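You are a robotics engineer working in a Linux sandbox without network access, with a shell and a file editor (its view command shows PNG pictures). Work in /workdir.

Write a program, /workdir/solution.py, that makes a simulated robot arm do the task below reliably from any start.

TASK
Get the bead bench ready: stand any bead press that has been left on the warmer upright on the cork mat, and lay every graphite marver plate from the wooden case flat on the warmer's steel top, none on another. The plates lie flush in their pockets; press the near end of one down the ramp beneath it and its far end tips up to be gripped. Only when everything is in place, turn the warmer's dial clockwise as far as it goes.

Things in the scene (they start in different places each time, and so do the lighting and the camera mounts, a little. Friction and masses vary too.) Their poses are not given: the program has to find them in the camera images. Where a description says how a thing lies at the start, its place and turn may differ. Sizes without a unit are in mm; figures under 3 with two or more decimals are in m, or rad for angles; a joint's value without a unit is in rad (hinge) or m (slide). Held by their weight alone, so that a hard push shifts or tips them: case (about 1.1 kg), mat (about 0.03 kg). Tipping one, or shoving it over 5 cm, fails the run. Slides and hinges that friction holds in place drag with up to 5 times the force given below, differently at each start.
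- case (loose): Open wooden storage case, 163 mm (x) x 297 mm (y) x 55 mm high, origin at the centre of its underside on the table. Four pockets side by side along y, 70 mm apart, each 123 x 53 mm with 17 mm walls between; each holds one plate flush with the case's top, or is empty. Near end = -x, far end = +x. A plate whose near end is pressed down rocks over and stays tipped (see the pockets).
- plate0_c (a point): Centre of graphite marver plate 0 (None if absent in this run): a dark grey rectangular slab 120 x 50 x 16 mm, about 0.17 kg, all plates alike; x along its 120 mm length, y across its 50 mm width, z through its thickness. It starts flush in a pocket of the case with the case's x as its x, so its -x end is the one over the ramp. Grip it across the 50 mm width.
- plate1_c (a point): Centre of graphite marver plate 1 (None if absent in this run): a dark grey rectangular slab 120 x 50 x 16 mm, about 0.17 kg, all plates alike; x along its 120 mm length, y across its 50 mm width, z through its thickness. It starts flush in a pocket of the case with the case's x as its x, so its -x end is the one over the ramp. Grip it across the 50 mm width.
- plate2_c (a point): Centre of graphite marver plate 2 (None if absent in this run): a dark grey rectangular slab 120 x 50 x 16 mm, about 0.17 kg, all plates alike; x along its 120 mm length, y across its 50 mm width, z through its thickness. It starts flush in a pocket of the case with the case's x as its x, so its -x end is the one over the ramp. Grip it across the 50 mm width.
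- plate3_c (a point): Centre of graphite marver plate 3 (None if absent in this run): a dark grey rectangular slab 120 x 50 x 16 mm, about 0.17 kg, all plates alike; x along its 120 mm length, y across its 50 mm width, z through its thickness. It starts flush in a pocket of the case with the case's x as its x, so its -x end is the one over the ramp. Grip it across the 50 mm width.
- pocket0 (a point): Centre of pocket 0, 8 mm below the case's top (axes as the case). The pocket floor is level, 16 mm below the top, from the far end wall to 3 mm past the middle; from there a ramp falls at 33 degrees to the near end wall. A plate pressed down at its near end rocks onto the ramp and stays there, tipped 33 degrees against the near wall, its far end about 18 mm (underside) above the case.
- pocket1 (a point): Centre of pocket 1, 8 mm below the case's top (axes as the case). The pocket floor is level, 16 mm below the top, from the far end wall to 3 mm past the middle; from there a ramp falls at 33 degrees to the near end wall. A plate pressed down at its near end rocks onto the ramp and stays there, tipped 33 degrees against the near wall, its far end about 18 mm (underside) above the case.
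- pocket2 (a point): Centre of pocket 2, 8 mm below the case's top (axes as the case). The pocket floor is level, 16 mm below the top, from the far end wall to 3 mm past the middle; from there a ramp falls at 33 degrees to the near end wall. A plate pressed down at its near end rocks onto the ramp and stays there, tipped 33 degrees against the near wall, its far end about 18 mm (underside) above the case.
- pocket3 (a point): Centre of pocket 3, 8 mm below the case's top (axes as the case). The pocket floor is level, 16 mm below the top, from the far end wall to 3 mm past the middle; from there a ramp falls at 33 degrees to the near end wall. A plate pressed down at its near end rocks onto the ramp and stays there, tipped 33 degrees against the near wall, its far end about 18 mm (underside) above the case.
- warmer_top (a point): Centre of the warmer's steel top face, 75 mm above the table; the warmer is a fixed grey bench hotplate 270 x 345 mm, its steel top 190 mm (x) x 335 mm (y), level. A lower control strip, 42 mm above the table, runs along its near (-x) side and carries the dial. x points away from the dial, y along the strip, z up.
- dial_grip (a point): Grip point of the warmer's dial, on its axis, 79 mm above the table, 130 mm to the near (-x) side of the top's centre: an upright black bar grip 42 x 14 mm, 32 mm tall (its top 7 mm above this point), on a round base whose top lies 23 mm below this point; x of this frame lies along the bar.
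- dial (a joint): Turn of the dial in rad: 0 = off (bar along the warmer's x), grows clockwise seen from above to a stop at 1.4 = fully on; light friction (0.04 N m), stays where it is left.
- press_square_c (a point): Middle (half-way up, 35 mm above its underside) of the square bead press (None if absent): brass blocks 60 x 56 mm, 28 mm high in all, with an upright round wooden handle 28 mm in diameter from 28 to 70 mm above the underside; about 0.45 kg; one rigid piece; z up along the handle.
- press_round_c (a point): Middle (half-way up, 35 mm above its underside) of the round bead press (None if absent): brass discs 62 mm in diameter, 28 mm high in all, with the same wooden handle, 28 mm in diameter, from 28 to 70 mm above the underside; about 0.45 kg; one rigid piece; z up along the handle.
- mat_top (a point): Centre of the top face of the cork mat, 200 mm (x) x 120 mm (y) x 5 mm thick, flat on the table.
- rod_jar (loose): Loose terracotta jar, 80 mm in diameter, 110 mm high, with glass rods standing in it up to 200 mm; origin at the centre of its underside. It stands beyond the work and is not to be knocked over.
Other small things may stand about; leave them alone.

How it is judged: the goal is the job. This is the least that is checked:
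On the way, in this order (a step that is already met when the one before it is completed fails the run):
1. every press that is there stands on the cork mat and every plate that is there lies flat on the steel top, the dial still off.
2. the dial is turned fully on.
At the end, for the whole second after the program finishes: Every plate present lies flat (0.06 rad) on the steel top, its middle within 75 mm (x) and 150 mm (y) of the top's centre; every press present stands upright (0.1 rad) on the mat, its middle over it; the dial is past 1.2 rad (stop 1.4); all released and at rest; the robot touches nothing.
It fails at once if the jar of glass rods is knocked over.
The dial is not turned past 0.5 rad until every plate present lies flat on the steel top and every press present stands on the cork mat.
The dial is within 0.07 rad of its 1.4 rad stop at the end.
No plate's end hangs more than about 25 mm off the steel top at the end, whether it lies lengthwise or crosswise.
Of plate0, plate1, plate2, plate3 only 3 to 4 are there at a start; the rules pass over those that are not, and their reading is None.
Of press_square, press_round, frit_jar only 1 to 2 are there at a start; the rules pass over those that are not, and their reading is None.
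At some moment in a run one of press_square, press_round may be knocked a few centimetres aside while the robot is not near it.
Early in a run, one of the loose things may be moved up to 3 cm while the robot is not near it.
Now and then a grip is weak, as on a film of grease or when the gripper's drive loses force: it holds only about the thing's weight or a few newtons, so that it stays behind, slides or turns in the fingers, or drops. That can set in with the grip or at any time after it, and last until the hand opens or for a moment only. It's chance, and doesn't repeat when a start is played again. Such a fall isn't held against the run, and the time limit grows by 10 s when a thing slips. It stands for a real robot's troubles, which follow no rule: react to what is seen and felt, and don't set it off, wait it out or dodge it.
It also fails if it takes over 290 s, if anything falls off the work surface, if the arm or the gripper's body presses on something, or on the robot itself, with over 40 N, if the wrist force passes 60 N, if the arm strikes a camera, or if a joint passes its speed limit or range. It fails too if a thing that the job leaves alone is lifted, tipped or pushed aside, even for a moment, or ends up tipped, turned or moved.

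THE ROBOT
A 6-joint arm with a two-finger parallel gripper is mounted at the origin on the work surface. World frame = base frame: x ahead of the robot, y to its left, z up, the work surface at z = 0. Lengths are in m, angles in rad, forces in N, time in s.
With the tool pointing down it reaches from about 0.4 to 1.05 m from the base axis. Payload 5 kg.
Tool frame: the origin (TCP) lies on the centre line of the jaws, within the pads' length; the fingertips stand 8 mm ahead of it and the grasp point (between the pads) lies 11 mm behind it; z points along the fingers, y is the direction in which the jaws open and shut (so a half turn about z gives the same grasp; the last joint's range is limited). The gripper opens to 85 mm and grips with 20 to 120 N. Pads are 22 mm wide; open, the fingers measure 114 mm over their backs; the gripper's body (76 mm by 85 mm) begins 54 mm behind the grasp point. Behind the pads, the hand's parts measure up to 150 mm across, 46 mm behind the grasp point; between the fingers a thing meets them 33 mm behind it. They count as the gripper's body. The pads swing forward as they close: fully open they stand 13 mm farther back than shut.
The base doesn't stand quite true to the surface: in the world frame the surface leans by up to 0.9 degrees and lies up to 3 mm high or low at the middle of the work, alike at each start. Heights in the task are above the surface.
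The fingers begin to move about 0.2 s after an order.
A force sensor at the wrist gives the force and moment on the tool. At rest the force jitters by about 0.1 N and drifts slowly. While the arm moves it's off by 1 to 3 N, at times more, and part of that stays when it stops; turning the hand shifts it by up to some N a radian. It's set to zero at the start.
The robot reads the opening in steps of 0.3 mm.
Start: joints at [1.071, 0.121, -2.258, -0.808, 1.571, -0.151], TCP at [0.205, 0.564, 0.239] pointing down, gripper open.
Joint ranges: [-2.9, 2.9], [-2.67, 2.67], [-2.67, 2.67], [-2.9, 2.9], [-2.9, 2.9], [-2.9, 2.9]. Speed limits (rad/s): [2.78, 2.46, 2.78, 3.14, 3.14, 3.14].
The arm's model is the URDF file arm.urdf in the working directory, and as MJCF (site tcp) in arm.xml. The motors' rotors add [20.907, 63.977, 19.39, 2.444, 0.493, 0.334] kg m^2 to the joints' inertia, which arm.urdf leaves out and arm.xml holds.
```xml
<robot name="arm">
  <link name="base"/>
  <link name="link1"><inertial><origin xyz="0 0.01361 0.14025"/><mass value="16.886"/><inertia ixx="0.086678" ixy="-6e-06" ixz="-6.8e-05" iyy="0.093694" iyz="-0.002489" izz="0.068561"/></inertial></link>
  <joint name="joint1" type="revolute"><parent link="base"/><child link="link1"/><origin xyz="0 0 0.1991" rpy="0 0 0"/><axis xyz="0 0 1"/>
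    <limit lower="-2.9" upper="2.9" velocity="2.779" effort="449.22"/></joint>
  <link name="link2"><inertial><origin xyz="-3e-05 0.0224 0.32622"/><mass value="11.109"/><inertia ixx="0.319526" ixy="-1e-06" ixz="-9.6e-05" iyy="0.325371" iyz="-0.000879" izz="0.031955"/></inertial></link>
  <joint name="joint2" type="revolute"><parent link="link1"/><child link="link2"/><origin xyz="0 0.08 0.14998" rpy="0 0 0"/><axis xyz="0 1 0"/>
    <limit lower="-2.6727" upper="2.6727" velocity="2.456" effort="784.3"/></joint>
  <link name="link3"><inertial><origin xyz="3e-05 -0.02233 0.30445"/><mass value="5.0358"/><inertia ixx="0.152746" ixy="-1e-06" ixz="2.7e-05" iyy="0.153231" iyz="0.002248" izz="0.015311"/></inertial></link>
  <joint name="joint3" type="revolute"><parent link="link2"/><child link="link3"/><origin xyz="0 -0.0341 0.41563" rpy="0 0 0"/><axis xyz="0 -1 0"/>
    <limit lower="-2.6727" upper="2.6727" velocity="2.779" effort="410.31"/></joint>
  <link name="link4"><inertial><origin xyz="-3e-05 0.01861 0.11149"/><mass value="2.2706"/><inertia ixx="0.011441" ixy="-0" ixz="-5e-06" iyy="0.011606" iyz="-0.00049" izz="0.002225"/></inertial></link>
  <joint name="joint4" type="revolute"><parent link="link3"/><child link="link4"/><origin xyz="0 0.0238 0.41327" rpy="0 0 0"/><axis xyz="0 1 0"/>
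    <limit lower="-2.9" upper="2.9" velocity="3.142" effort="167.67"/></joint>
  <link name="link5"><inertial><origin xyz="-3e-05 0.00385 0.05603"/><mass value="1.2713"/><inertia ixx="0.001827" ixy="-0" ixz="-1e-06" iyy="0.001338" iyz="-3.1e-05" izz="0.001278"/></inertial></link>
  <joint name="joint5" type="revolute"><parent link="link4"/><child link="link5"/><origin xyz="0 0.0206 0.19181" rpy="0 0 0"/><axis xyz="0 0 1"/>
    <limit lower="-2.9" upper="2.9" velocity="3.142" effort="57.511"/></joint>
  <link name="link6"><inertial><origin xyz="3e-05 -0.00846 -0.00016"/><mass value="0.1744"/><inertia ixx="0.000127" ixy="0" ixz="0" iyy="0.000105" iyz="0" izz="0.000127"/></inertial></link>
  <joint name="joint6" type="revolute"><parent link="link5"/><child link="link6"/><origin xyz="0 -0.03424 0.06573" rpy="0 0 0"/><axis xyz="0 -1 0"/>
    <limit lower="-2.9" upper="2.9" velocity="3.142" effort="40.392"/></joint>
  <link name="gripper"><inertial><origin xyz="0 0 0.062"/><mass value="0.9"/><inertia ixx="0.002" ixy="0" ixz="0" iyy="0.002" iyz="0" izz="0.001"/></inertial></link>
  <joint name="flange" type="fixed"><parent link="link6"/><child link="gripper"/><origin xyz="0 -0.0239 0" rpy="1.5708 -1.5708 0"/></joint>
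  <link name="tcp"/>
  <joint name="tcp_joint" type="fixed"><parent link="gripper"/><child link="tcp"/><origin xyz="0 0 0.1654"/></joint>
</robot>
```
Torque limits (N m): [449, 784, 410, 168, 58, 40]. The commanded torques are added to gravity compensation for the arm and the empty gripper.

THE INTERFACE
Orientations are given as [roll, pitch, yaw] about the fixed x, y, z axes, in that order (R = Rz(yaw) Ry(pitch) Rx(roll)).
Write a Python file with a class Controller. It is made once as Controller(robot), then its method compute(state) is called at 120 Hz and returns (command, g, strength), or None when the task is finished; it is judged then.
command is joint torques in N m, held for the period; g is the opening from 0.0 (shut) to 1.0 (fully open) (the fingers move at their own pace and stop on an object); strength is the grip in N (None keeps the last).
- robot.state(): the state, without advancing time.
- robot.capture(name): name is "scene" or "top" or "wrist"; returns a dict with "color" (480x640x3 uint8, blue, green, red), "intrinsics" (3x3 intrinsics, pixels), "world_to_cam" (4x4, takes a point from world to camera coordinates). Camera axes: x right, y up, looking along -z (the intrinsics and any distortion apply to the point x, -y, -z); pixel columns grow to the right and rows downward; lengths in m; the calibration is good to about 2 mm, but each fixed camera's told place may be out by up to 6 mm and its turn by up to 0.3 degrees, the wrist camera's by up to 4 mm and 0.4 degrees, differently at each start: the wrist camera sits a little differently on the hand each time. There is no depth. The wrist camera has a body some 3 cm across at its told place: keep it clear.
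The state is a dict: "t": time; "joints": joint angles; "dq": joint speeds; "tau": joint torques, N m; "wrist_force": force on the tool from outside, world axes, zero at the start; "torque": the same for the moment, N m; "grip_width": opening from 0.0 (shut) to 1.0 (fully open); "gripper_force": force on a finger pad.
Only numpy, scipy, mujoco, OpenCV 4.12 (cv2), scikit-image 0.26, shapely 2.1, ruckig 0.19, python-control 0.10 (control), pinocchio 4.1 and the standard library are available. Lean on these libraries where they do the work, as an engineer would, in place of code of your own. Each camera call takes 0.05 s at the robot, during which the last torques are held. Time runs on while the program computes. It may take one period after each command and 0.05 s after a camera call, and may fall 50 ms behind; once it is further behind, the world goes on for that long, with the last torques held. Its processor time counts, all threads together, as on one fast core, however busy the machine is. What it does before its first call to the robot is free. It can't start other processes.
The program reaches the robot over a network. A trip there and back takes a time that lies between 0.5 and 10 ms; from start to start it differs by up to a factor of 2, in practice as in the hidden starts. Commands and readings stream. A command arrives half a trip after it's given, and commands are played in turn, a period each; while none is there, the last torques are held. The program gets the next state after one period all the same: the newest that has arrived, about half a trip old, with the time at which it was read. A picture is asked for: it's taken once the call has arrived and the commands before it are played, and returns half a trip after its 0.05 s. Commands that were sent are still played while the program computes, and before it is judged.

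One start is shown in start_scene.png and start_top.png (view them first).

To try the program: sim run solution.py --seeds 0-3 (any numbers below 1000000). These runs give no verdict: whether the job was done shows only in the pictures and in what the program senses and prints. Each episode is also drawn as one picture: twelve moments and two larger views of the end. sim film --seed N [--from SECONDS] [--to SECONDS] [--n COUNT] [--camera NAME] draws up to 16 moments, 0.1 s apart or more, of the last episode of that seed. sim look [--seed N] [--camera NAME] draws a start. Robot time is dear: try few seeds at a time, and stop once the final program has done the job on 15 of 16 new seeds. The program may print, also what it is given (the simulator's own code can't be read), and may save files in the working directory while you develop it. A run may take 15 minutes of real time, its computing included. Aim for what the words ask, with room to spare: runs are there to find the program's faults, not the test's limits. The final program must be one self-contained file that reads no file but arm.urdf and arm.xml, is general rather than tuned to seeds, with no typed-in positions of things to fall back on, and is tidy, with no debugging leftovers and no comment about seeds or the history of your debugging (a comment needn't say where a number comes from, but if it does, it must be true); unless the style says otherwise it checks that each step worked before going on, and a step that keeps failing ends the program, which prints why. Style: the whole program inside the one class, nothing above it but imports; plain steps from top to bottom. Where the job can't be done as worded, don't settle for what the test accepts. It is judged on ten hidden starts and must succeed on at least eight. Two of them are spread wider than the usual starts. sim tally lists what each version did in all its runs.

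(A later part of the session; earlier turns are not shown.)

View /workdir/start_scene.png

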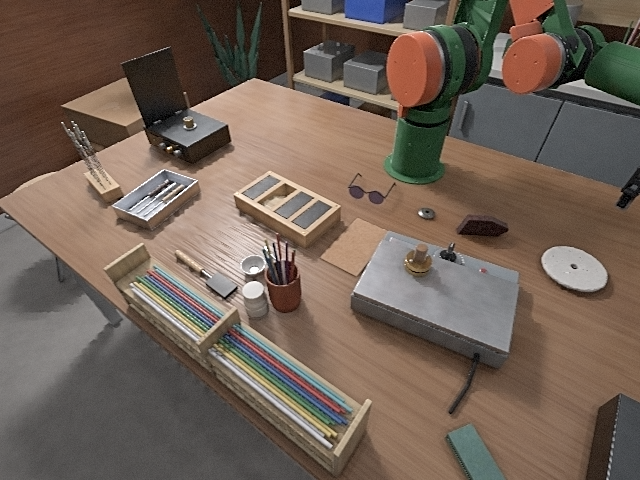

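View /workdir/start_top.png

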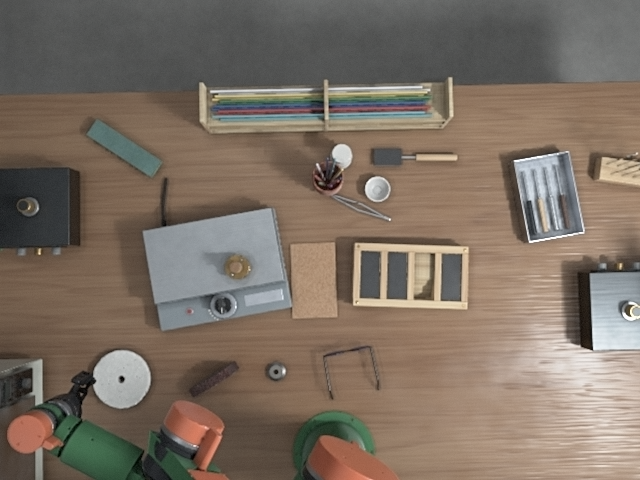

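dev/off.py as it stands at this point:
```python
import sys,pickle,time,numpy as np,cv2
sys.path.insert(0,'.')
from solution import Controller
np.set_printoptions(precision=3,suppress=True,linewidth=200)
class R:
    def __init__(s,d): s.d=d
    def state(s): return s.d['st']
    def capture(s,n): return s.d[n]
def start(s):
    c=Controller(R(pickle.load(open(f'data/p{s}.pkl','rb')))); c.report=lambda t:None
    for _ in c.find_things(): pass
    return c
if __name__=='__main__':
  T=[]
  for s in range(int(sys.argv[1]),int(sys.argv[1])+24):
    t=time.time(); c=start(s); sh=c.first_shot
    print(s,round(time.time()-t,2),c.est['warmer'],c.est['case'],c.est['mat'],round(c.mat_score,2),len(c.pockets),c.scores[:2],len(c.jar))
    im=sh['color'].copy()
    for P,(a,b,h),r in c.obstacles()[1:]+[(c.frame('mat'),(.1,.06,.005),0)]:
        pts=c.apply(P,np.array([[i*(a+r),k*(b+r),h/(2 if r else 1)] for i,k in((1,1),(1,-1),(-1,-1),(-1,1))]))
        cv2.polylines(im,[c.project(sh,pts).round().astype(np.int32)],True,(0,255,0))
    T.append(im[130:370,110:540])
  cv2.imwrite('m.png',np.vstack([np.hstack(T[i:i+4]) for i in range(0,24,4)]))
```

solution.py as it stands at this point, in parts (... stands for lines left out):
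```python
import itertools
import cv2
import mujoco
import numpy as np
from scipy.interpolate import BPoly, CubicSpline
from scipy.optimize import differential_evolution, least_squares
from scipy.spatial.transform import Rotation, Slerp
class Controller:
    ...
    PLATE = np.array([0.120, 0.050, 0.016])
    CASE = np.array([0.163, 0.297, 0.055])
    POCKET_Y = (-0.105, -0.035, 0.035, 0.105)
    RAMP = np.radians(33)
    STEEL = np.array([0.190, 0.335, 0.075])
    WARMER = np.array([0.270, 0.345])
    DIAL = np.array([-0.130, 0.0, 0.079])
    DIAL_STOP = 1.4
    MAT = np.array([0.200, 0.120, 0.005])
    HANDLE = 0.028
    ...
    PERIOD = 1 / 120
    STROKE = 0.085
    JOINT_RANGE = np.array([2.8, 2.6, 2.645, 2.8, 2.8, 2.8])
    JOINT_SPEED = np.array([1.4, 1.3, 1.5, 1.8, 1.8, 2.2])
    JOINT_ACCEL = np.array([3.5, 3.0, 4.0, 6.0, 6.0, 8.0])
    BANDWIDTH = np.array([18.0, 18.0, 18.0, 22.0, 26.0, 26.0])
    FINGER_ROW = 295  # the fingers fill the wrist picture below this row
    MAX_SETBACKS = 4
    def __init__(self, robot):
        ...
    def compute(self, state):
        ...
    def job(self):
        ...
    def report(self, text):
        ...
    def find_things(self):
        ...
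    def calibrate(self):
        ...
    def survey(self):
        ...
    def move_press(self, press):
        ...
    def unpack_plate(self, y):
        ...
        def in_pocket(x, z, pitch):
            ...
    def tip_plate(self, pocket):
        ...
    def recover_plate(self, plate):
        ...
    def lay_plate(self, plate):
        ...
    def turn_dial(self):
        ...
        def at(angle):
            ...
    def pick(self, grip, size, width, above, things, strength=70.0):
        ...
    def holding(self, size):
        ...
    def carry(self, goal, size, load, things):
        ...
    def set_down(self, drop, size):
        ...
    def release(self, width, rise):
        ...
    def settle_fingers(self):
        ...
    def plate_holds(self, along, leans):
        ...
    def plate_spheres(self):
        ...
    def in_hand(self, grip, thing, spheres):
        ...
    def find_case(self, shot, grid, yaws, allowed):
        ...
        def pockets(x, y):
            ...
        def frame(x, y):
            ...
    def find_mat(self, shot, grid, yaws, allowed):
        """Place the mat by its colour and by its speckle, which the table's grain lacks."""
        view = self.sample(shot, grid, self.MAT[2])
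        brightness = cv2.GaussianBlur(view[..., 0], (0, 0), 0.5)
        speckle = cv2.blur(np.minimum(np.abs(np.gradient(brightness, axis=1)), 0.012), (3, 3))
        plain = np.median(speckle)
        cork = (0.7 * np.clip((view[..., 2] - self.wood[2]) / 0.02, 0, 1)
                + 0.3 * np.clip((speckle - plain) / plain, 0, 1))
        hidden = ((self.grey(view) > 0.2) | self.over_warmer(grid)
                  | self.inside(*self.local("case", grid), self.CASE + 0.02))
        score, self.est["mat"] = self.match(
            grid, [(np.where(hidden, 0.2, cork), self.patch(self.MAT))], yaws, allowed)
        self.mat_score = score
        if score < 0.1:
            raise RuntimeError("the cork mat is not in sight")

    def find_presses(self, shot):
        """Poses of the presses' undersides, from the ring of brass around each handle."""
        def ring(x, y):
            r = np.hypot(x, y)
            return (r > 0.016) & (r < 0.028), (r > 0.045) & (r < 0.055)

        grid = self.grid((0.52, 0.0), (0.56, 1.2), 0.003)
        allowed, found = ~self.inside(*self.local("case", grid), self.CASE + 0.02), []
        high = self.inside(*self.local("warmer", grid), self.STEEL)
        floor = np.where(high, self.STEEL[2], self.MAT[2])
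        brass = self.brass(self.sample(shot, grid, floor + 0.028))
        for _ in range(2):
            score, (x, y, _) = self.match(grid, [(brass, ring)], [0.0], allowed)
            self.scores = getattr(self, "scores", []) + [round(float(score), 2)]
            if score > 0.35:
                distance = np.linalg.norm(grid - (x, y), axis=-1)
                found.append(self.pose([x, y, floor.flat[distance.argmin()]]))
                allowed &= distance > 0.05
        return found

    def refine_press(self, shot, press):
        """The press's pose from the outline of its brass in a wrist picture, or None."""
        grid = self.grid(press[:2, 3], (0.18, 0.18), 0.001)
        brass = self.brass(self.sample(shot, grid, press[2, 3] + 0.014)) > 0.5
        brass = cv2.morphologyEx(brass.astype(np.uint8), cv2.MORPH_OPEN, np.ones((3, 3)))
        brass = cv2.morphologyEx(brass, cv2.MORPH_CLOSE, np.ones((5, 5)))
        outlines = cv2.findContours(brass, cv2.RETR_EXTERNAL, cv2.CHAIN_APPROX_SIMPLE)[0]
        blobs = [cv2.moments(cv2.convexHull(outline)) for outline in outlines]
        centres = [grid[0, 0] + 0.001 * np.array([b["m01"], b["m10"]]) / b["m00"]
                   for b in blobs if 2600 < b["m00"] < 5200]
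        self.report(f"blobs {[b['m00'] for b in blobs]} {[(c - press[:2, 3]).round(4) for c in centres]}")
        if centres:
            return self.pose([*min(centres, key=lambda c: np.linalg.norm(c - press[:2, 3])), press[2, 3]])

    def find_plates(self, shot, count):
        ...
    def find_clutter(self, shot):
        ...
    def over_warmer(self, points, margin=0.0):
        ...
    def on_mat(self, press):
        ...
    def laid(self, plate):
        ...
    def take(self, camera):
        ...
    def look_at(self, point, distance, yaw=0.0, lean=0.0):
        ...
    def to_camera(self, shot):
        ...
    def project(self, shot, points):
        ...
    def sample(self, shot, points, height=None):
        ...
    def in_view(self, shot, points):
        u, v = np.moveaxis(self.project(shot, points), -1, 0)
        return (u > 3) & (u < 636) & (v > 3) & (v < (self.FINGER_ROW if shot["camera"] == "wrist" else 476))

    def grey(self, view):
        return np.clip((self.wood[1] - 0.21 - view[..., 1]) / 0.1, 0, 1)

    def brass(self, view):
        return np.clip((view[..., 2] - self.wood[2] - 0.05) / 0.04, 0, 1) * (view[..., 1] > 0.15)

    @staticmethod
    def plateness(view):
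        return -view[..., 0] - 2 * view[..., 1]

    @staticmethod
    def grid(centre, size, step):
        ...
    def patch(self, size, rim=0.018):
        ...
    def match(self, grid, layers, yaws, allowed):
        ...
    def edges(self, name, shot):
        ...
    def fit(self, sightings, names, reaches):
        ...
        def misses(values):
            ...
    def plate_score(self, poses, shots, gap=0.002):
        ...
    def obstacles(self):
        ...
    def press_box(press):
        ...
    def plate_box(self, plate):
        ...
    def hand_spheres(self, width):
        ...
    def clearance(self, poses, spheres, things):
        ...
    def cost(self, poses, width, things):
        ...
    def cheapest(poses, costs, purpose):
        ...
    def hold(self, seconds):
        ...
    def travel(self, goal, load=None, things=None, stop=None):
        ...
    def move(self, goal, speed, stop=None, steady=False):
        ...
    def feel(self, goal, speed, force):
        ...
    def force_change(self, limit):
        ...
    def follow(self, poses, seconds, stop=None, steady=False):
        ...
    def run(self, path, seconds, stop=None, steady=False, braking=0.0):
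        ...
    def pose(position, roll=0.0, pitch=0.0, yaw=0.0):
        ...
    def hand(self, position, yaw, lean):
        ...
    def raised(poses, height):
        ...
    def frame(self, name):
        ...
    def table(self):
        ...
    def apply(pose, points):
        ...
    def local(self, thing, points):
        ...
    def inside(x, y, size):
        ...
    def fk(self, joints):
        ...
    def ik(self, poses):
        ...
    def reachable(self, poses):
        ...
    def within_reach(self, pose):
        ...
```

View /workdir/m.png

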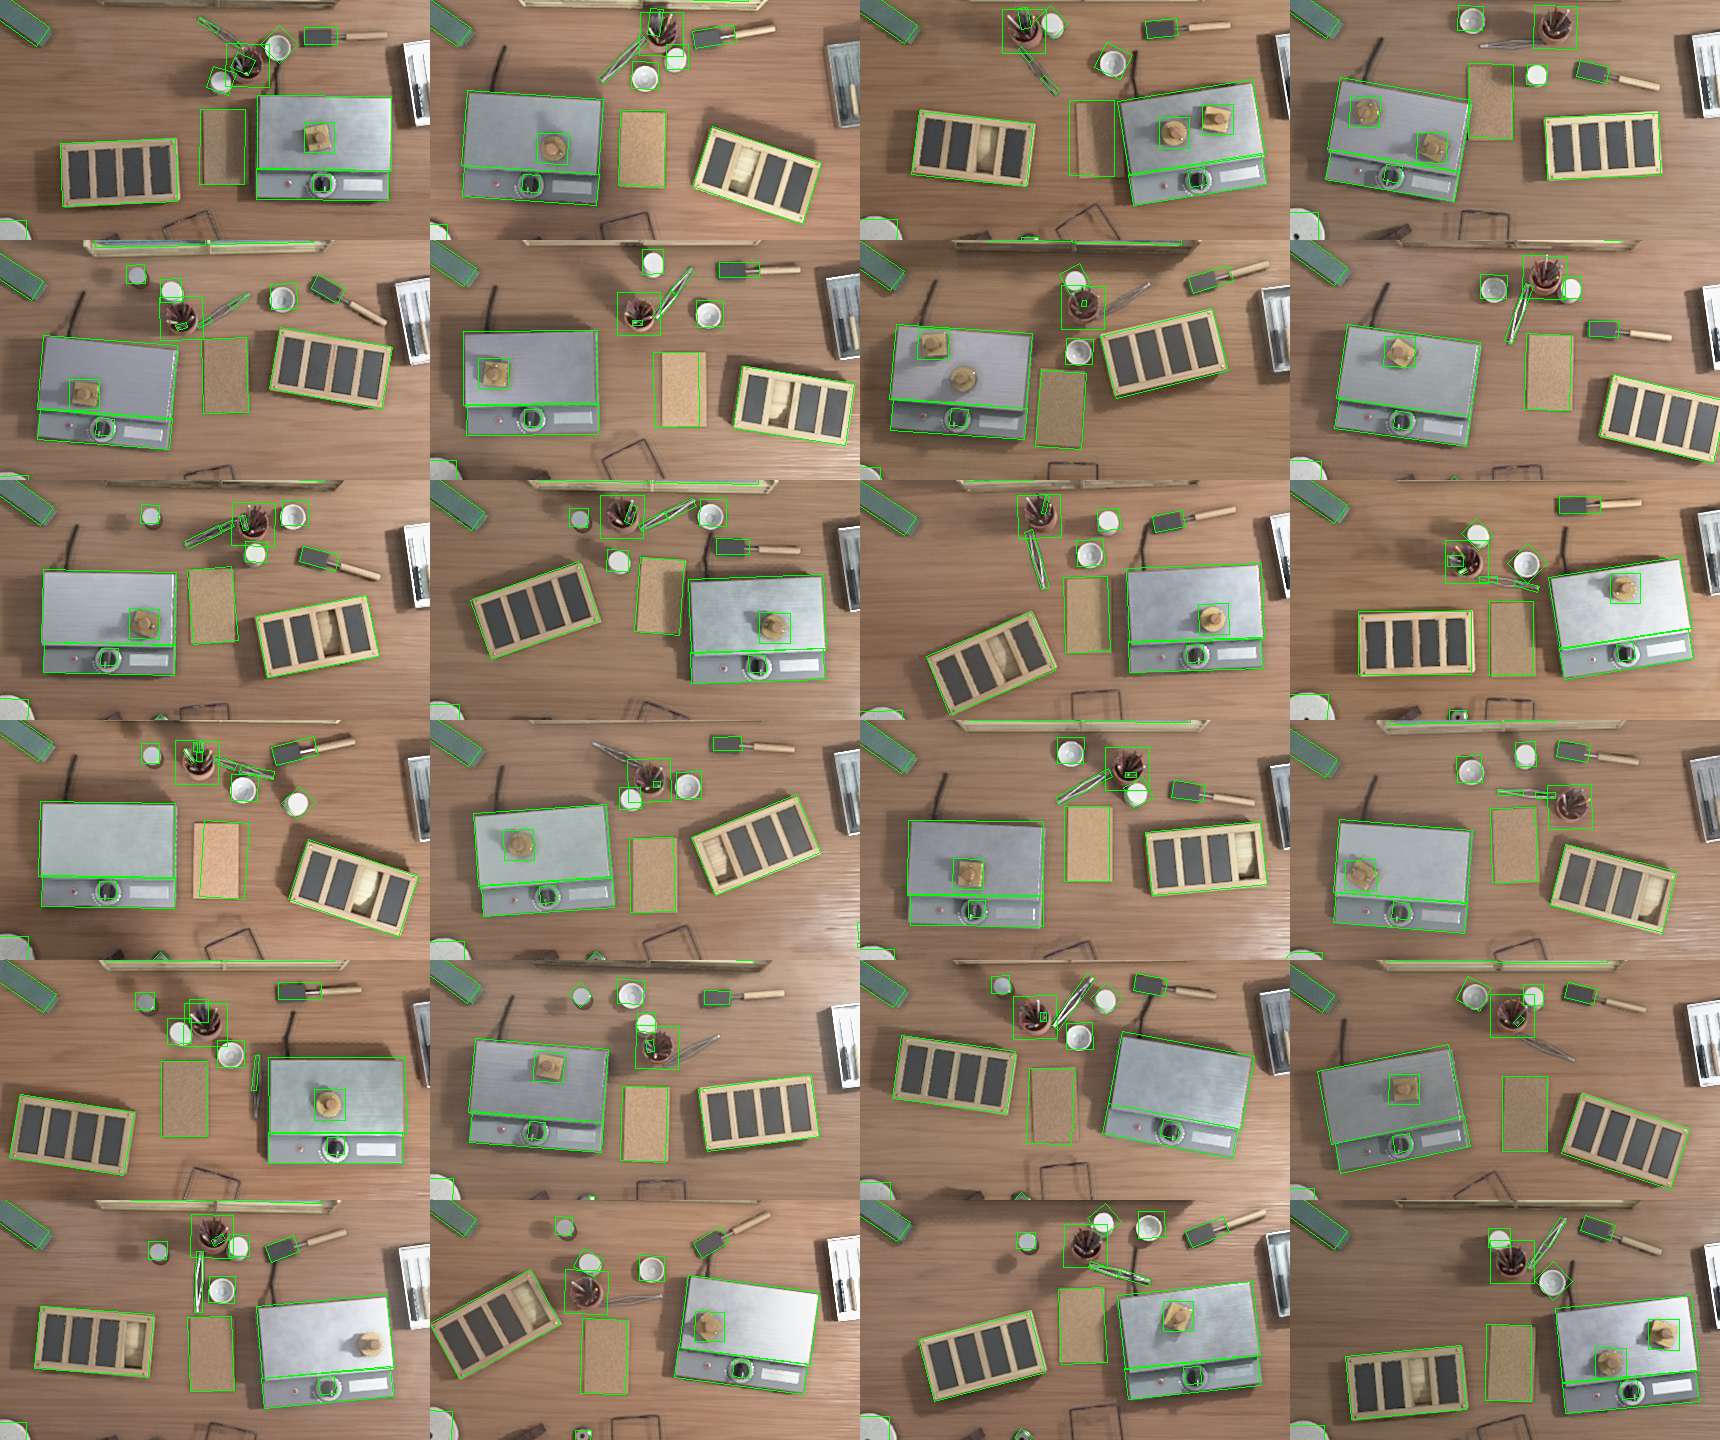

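```bash
cd /workdir; cat > dev/v7.py <<'E'
import sys; sys.path.insert(0,'dev')
from off import *
g=lambda a,lo,hi: cv2.resize(cv2.cvtColor(np.clip((a[::-1,::-1]-lo)/(hi-lo)*255,0,255).astype(np.uint8),cv2.COLOR_GRAY2BGR),None,fx=2,fy=2,interpolation=0)
T=[]
for s in (2,5,12,18,8,3):
    c=start(s); G=c.grid(c.est['mat'][:2],(.33,.3),.003); v=c.sample(c.first_shot,G,.005)
    b=v[...,0]; hp=np.abs(b-cv2.blur(b,(3,3))); sp=cv2.medianBlur(np.abs(np.gradient(np.gradient(b,axis=1),axis=1)),5)
    T.append(np.vstack([g(b,4.2,5.5),g(v[...,1]-c.wood[1],-.2,.2),g(v[...,2]-c.wood[2],-.03,.05),g(sp,0,.008)]))
A=np.hstack(T);T=[]
for s in (6,20,17,15,11,2):
    c=start(s); p=c.presses[0][:2,3] if c.presses else c.est['warmer'][:2]-[0,.13]; G=c.grid(c.est['warmer'][:2],(.2,.4),.004); v=c.sample(c.first_shot,G,.103)
    T.append(np.vstack([g(v[...,1],-.1,.8),g(v[...,2]-c.wood[2],-.05,.2),g(c.brass(v),0,1)]))
cv2.imwrite('m.png',np.vstack([A,np.hstack(T)]))
E
python dev/v7.py
```

View /workdir/m.png

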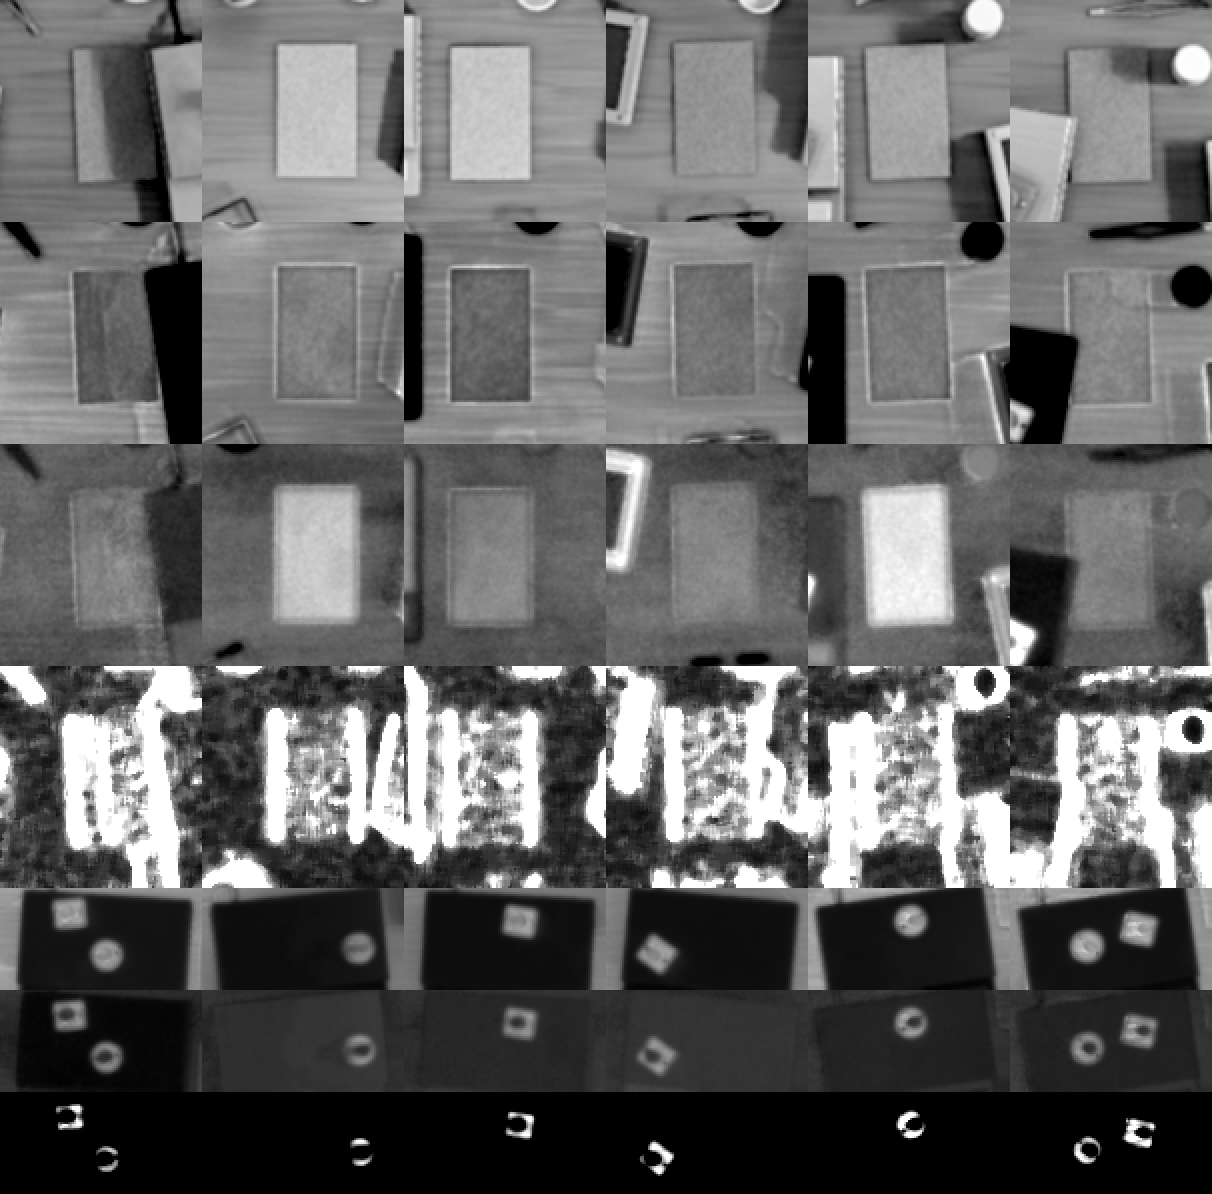

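```bash
cd /workdir; cat > dev/v7.py <<'E'
import sys; sys.path.insert(0,'dev')
from off import *
g=lambda a,lo,hi: cv2.resize(cv2.cvtColor(np.clip((a[::-1,::-1]-lo)/(hi-lo)*255,0,255).astype(np.uint8),cv2.COLOR_GRAY2BGR),None,fx=1.5,fy=1.5,interpolation=0)
T=[]
m0=Controller.match
def m(s,grid,layers,yaws,allowed):
    r=m0(s,grid,layers,yaws,allowed)
    if sys._getframe(1).f_code.co_name=='find_mat': T.append(g(layers[0][0]+0.1*allowed,0,1)); print(r)
    return r
Controller.match=m
for s in (2,5,12,18,8,3): c=start(s)
cv2.imwrite('m.png',np.vstack([np.hstack(T[:3]),np.hstack(T[3:])]))
E
python dev/v7.py
```

View /workdir/m.png

```text
(np.float32(0.3325845), array([ 0.494, -0.016,  0.   ]))
(np.float32(0.43603715), array([ 0.462, -0.092,  0.   ]))
(np.float32(0.27344912), array([ 0.486, -0.008, -0.052]))
(np.float32(0.2509134), array([ 0.47 ,  0.068, -0.052]))
(np.float32(0.34241435), array([0.534, 0.008, 0.105]))
(np.float32(0.29176402), array([0.578, 0.032, 0.   ]))
```

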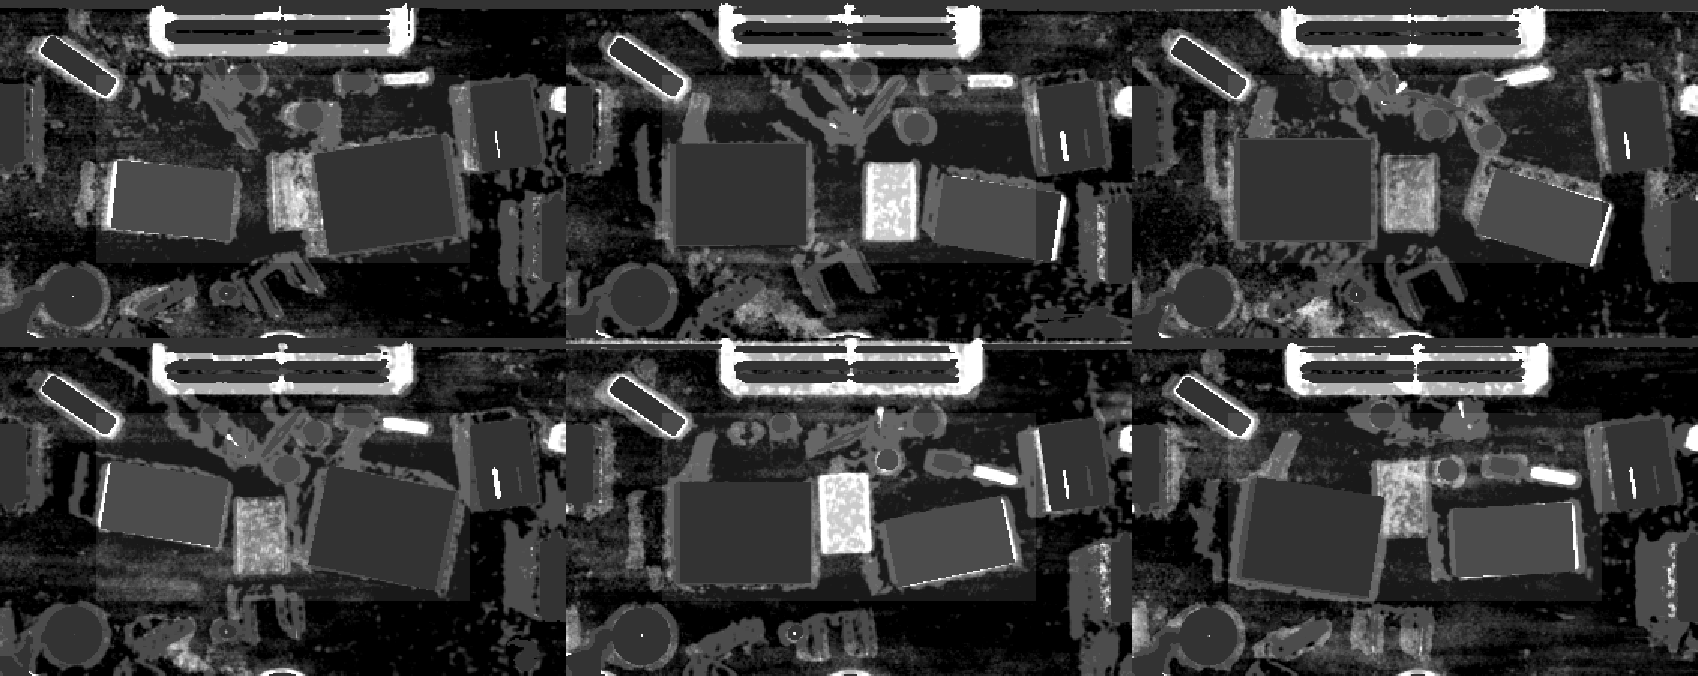

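```bash
cd /workdir; cat > dev/v7.py <<'E'
import sys; sys.path.insert(0,'dev')
from off import *
m0=Controller.match
def m(s,grid,layers,yaws,allowed):
    r=m0(s,grid,layers,yaws,allowed)
    if sys._getframe(1).f_code.co_name=='find_mat':
        im,p=layers[0]
        print(r); i=np.abs(grid[:,0,0]-r[1][0]).argmin(); j=np.abs(grid[0,:,1]-r[1][1]).argmin()
        print(im[i-15:i+15,j-28:j+28].mean(0).round(2))
        for dy in np.arange(-.03,.031,.006):
            h,l=p(grid[...,0]-r[1][0],grid[...,1]-r[1][1]-dy); print(round(dy,3),im[h].mean().round(2),im[l].mean().round(2),h.sum(),l.sum())
    return r
Controller.match=m
for s in (5,): c=start(s)
E
python dev/v7.py
```

```text
(np.float32(0.43603715), array([ 0.462, -0.092,  0.   ]))
[0.22 0.15 0.07 0.05 0.2  0.34 0.45 0.84 0.98 0.97 0.86 0.74 0.74 0.74 0.76 0.78 0.76 0.74 0.76 0.78 0.81 0.79 0.8  0.78 0.77 0.78 0.76 0.77 0.77 0.79 0.78 0.77 0.77 0.78 0.79 0.88 0.97 1.   0.98
 0.74 0.41 0.36 0.32 0.12 0.03 0.03 0.02 0.03 0.04 0.04 0.04 0.04 0.03 0.03 0.03 0.03]
-0.03 0.77 0.38 1500 742
-0.024 0.79 0.37 1500 801
-0.018 0.79 0.38 1500 742
-0.012 0.78 0.39 1450 851
-0.006 0.76 0.39 1500 801
-0.0 0.74 0.31 1500 801
0.006 0.7 0.3 1500 742
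0.012 0.67 0.31 1450 851
0.018 0.63 0.33 1500 801
0.024 0.6 0.28 1500 801
0.03 0.55 0.3 1500 742
```

```bash
cd /workdir; python - <<'E'
s=open('solution.py').read()
s=s.replace("self.patch(self.MAT))]","self.patch(self.MAT + (0.006, 0.014, 0), 0.025))]")
a=s.index("        brass = self.brass(self.sample(shot, grid, floor + 0.028))"); b=s.index("        for _ in range(2):\n            score, (x, y, _)")
s=s[:a]+"        brass = self.brass(self.sample(shot, grid, floor + 0.028), high)\n"+s[b:]
s=s.replace("""    def brass(self, view):
        return np.clip((view[..., 2] - self.wood[2] - 0.05) / 0.04, 0, 1) * (view[..., 1] > 0.15)
""","""    def brass(self, view, on_steel):
        \"\"\"On steel all that is not grey belongs to a press; elsewhere it takes brass's yellow.\"\"\"
        yellow = np.clip((view[..., 2] - self.wood[2] - 0.035) / 0.04, 0, 1)
        return np.where(on_steel, np.maximum(yellow, 0.7), yellow) * (1 - self.grey(view))
""")
s=s.replace("brass = self.brass(self.sample(shot, grid, press[2, 3] + 0.014)) > 0.5","brass = self.brass(self.sample(shot, grid, press[2, 3] + 0.014), False) > 0.3")
open('solution.py','w').write(s)
E
OMP_NUM_THREADS=1 python dev/off.py 0
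cat > dev/harness.py <<'E'


_Base = Controller
import pickle, os, traceback
class Controller(_Base):
    def __init__(self, robot):
        self.log, self.shots, self.notes = [], [], []
        super().__init__(robot)
    def take(self, camera):
        shot = yield from super().take(camera)
        self.shots.append({**{k: v for k, v in shot.items() if k != 'channels'}, 't': self.state['t'], 'q': self.q_ref.copy(),
                           'est': {k: v.copy() for k, v in self.est.items()}, 'pockets': list(self.pockets)})
        return shot
    def survey(self):
        self.scores = []
        yield from super().survey()
        self.report(f"survey pockets {self.pockets} scores {self.scores} presses {[np.round(self.local('mat', p[:2,3])*1e3).tolist() for p in self.presses]} plates {[np.round(self.local('warmer', p[:2,3])*1e3).tolist() for p in self.plates]}")
    def calibrate(self):
        yield from super().calibrate()
        self.report(f"calib {getattr(self,'errors',None)} " + str({k: (v*1e3).round(1).tolist() for k, v in self.est.items() if k in('wrist','table')}))
    def compute(self, state):
        try:
            r = super().compute(state)
        except Exception:
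            print(traceback.format_exc()); r = None
        if r is None:
            pickle.dump((self.log, self.shots, dict(wood=self.wood, camera=self.camera)), open('data/run_TAG.pkl', 'wb'))
        else:
            self.log.append(dict(state, qr=self.q_ref, cmd=r[0]))
        return r
E
cat > dev/go.sh <<'E'
#!/bin/bash
# usage: go.sh [extra harness] -- seeds...   (one logged run per seed, in parallel)
cd /workdir
one(){ cat solution.py dev/harness.py $EXTRA | sed "s/run_TAG/run_$1/; s/SEEDNUM/$1/" > dev/r_$1.py; sim run dev/r_$1.py --seeds $1 > data/out_$1.txt 2>&1; rm dev/r_$1.py; }
export -f one
printf '%s\n' "$@" | xargs -P ${PAR:-3} -I{} bash -c 'one {}'
for s in "$@"; do cat data/out_$s.txt; done
E
chmod +x dev/go.sh
cat > dev/shots.py <<'E'
import pickle,numpy as np,cv2,sys
log,shots,_=pickle.load(open(f'data/run_{sys.argv[1]}.pkl','rb'))
a,b=(float(sys.argv[2]),float(sys.argv[3])) if len(sys.argv)>2 else (0,1e9)
I=[]
for s in shots:
    if a<=s['t']<=b:
        im=s['color'][120:390,140:500] if s['camera']=='top' else s['color']
        im=cv2.resize(im,(480,360),interpolation=cv2.INTER_AREA); cv2.putText(im,'%.1f'%s['t'],(5,20),0,.7,(0,255,0),2); I.append(im)
while len(I)%4: I.append(I[0]*0)
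cv2.imwrite('m.png',np.vstack([np.hstack(I[i:i+4]) for i in range(0,len(I),4)]))
E
```

View /workdir/m.png

```text
0 0.45 [ 0.518 -0.28   0.   ] [0.41  0.248 0.052] [ 0.478 -0.028  0.052] 0.65 4 [0.95, 0.15] 1
1 0.46 [ 0.514  0.278 -0.052] [ 0.414 -0.296 -0.314] [ 0.474 -0.004 -0.052] 0.66 3 [0.94, 0.21] 1
2 0.46 [ 0.522 -0.266  0.157] [ 0.466  0.292 -0.105] [ 0.49  -0.024  0.052] 0.36 3 [0.91, 0.87] 1
3 0.45 [ 0.51   0.266 -0.157] [ 0.462 -0.264  0.052] [0.574 0.028 0.105] 0.35 4 [0.92, 0.86] 1
4 0.45 [ 0.526  0.272 -0.105] [ 0.534 -0.308 -0.209] [ 0.522 -0.036  0.   ] 0.68 4 [0.94, 0.17] 1
5 0.45 [0.522 0.288 0.   ] [ 0.418 -0.396 -0.157] [ 0.462 -0.112  0.   ] 0.64 3 [0.92, 0.16] 1
6 0.46 [ 0.542  0.278 -0.052] [ 0.586 -0.24   0.262] [ 0.438  0.024 -0.052] 0.55 4 [0.79, 0.79] 1
7 0.46 [ 0.518  0.264 -0.105] [ 0.414 -0.392 -0.209] [ 0.522 -0.104  0.   ] 0.59 4 [0.96, 0.18] 1
8 0.45 [0.522 0.276 0.   ] [ 0.458 -0.268  0.209] [0.534 0.012 0.052] 0.55 3 [0.95, 0.15] 1
9 0.46 [ 0.534 -0.274  0.052] [0.534 0.3   0.367] [ 0.578 -0.028 -0.052] 0.66 4 [0.92, 0.18] 1
10 0.45 [ 0.53  -0.276  0.   ] [0.39  0.256 0.367] [ 0.506  0.    -0.052] 0.62 3 [0.97, 0.26] 1
11 0.45 [ 0.514 -0.278  0.157] [0.41  0.256 0.   ] [0.414 0.    0.   ] 0.51 4 [0.88, 0.19] 1
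12 0.47 [0.534 0.292 0.   ] [ 0.418 -0.34  -0.314] [0.486 0.012 0.   ] 0.34 3 [0.2, 0.2] 1
13 0.47 [0.534 0.282 0.052] [ 0.526 -0.272  0.367] [ 0.45  -0.008  0.   ] 0.61 3 [0.92, 0.16] 1
14 0.48 [0.514 0.276 0.   ] [ 0.518 -0.316  0.105] [ 0.554 -0.016  0.   ] 0.6 3 [0.94, 0.17] 1
15 0.48 [ 0.51   0.268 -0.105] [ 0.426 -0.276 -0.262] [ 0.542 -0.024  0.052] 0.58 3 [0.87, 0.18] 1
16 0.48 [ 0.514 -0.292  0.   ] [ 0.414  0.384 -0.157] [0.506 0.096 0.   ] 0.56 4 [1.0, 0.22] 1
17 0.47 [ 0.53   0.278 -0.052] [ 0.462 -0.296  0.157] [ 0.422 -0.004  0.   ] 0.55 4 [0.85, 0.2] 1
18 0.47 [ 0.533 -0.272 -0.209] [ 0.558  0.316 -0.157] [ 0.47   0.06  -0.052] 0.3 4 [0.23, 0.23] 1
19 0.48 [0.525 0.292 0.209] [ 0.406 -0.316 -0.314] [ 0.474 -0.056 -0.052] 0.61 4 [0.93, 0.19] 1
20 0.48 [ 0.518 -0.296  0.105] [ 0.494  0.308 -0.052] [0.466 0.    0.   ] 0.62 3 [0.79, 0.14] 1
21 0.48 [ 0.546 -0.276 -0.105] [0.518 0.388 0.524] [0.438 0.096 0.   ] 0.61 3 [0.93, 0.17] 1
22 0.48 [ 0.514 -0.284  0.105] [0.434 0.248 0.262] [ 0.514 -0.008  0.   ] 0.59 4 [0.99, 0.23] 1
23 0.49 [ 0.51  -0.288  0.105] [0.394 0.276 0.105] [ 0.442  0.004 -0.052] 0.64 3 [0.95, 0.91] 1
```

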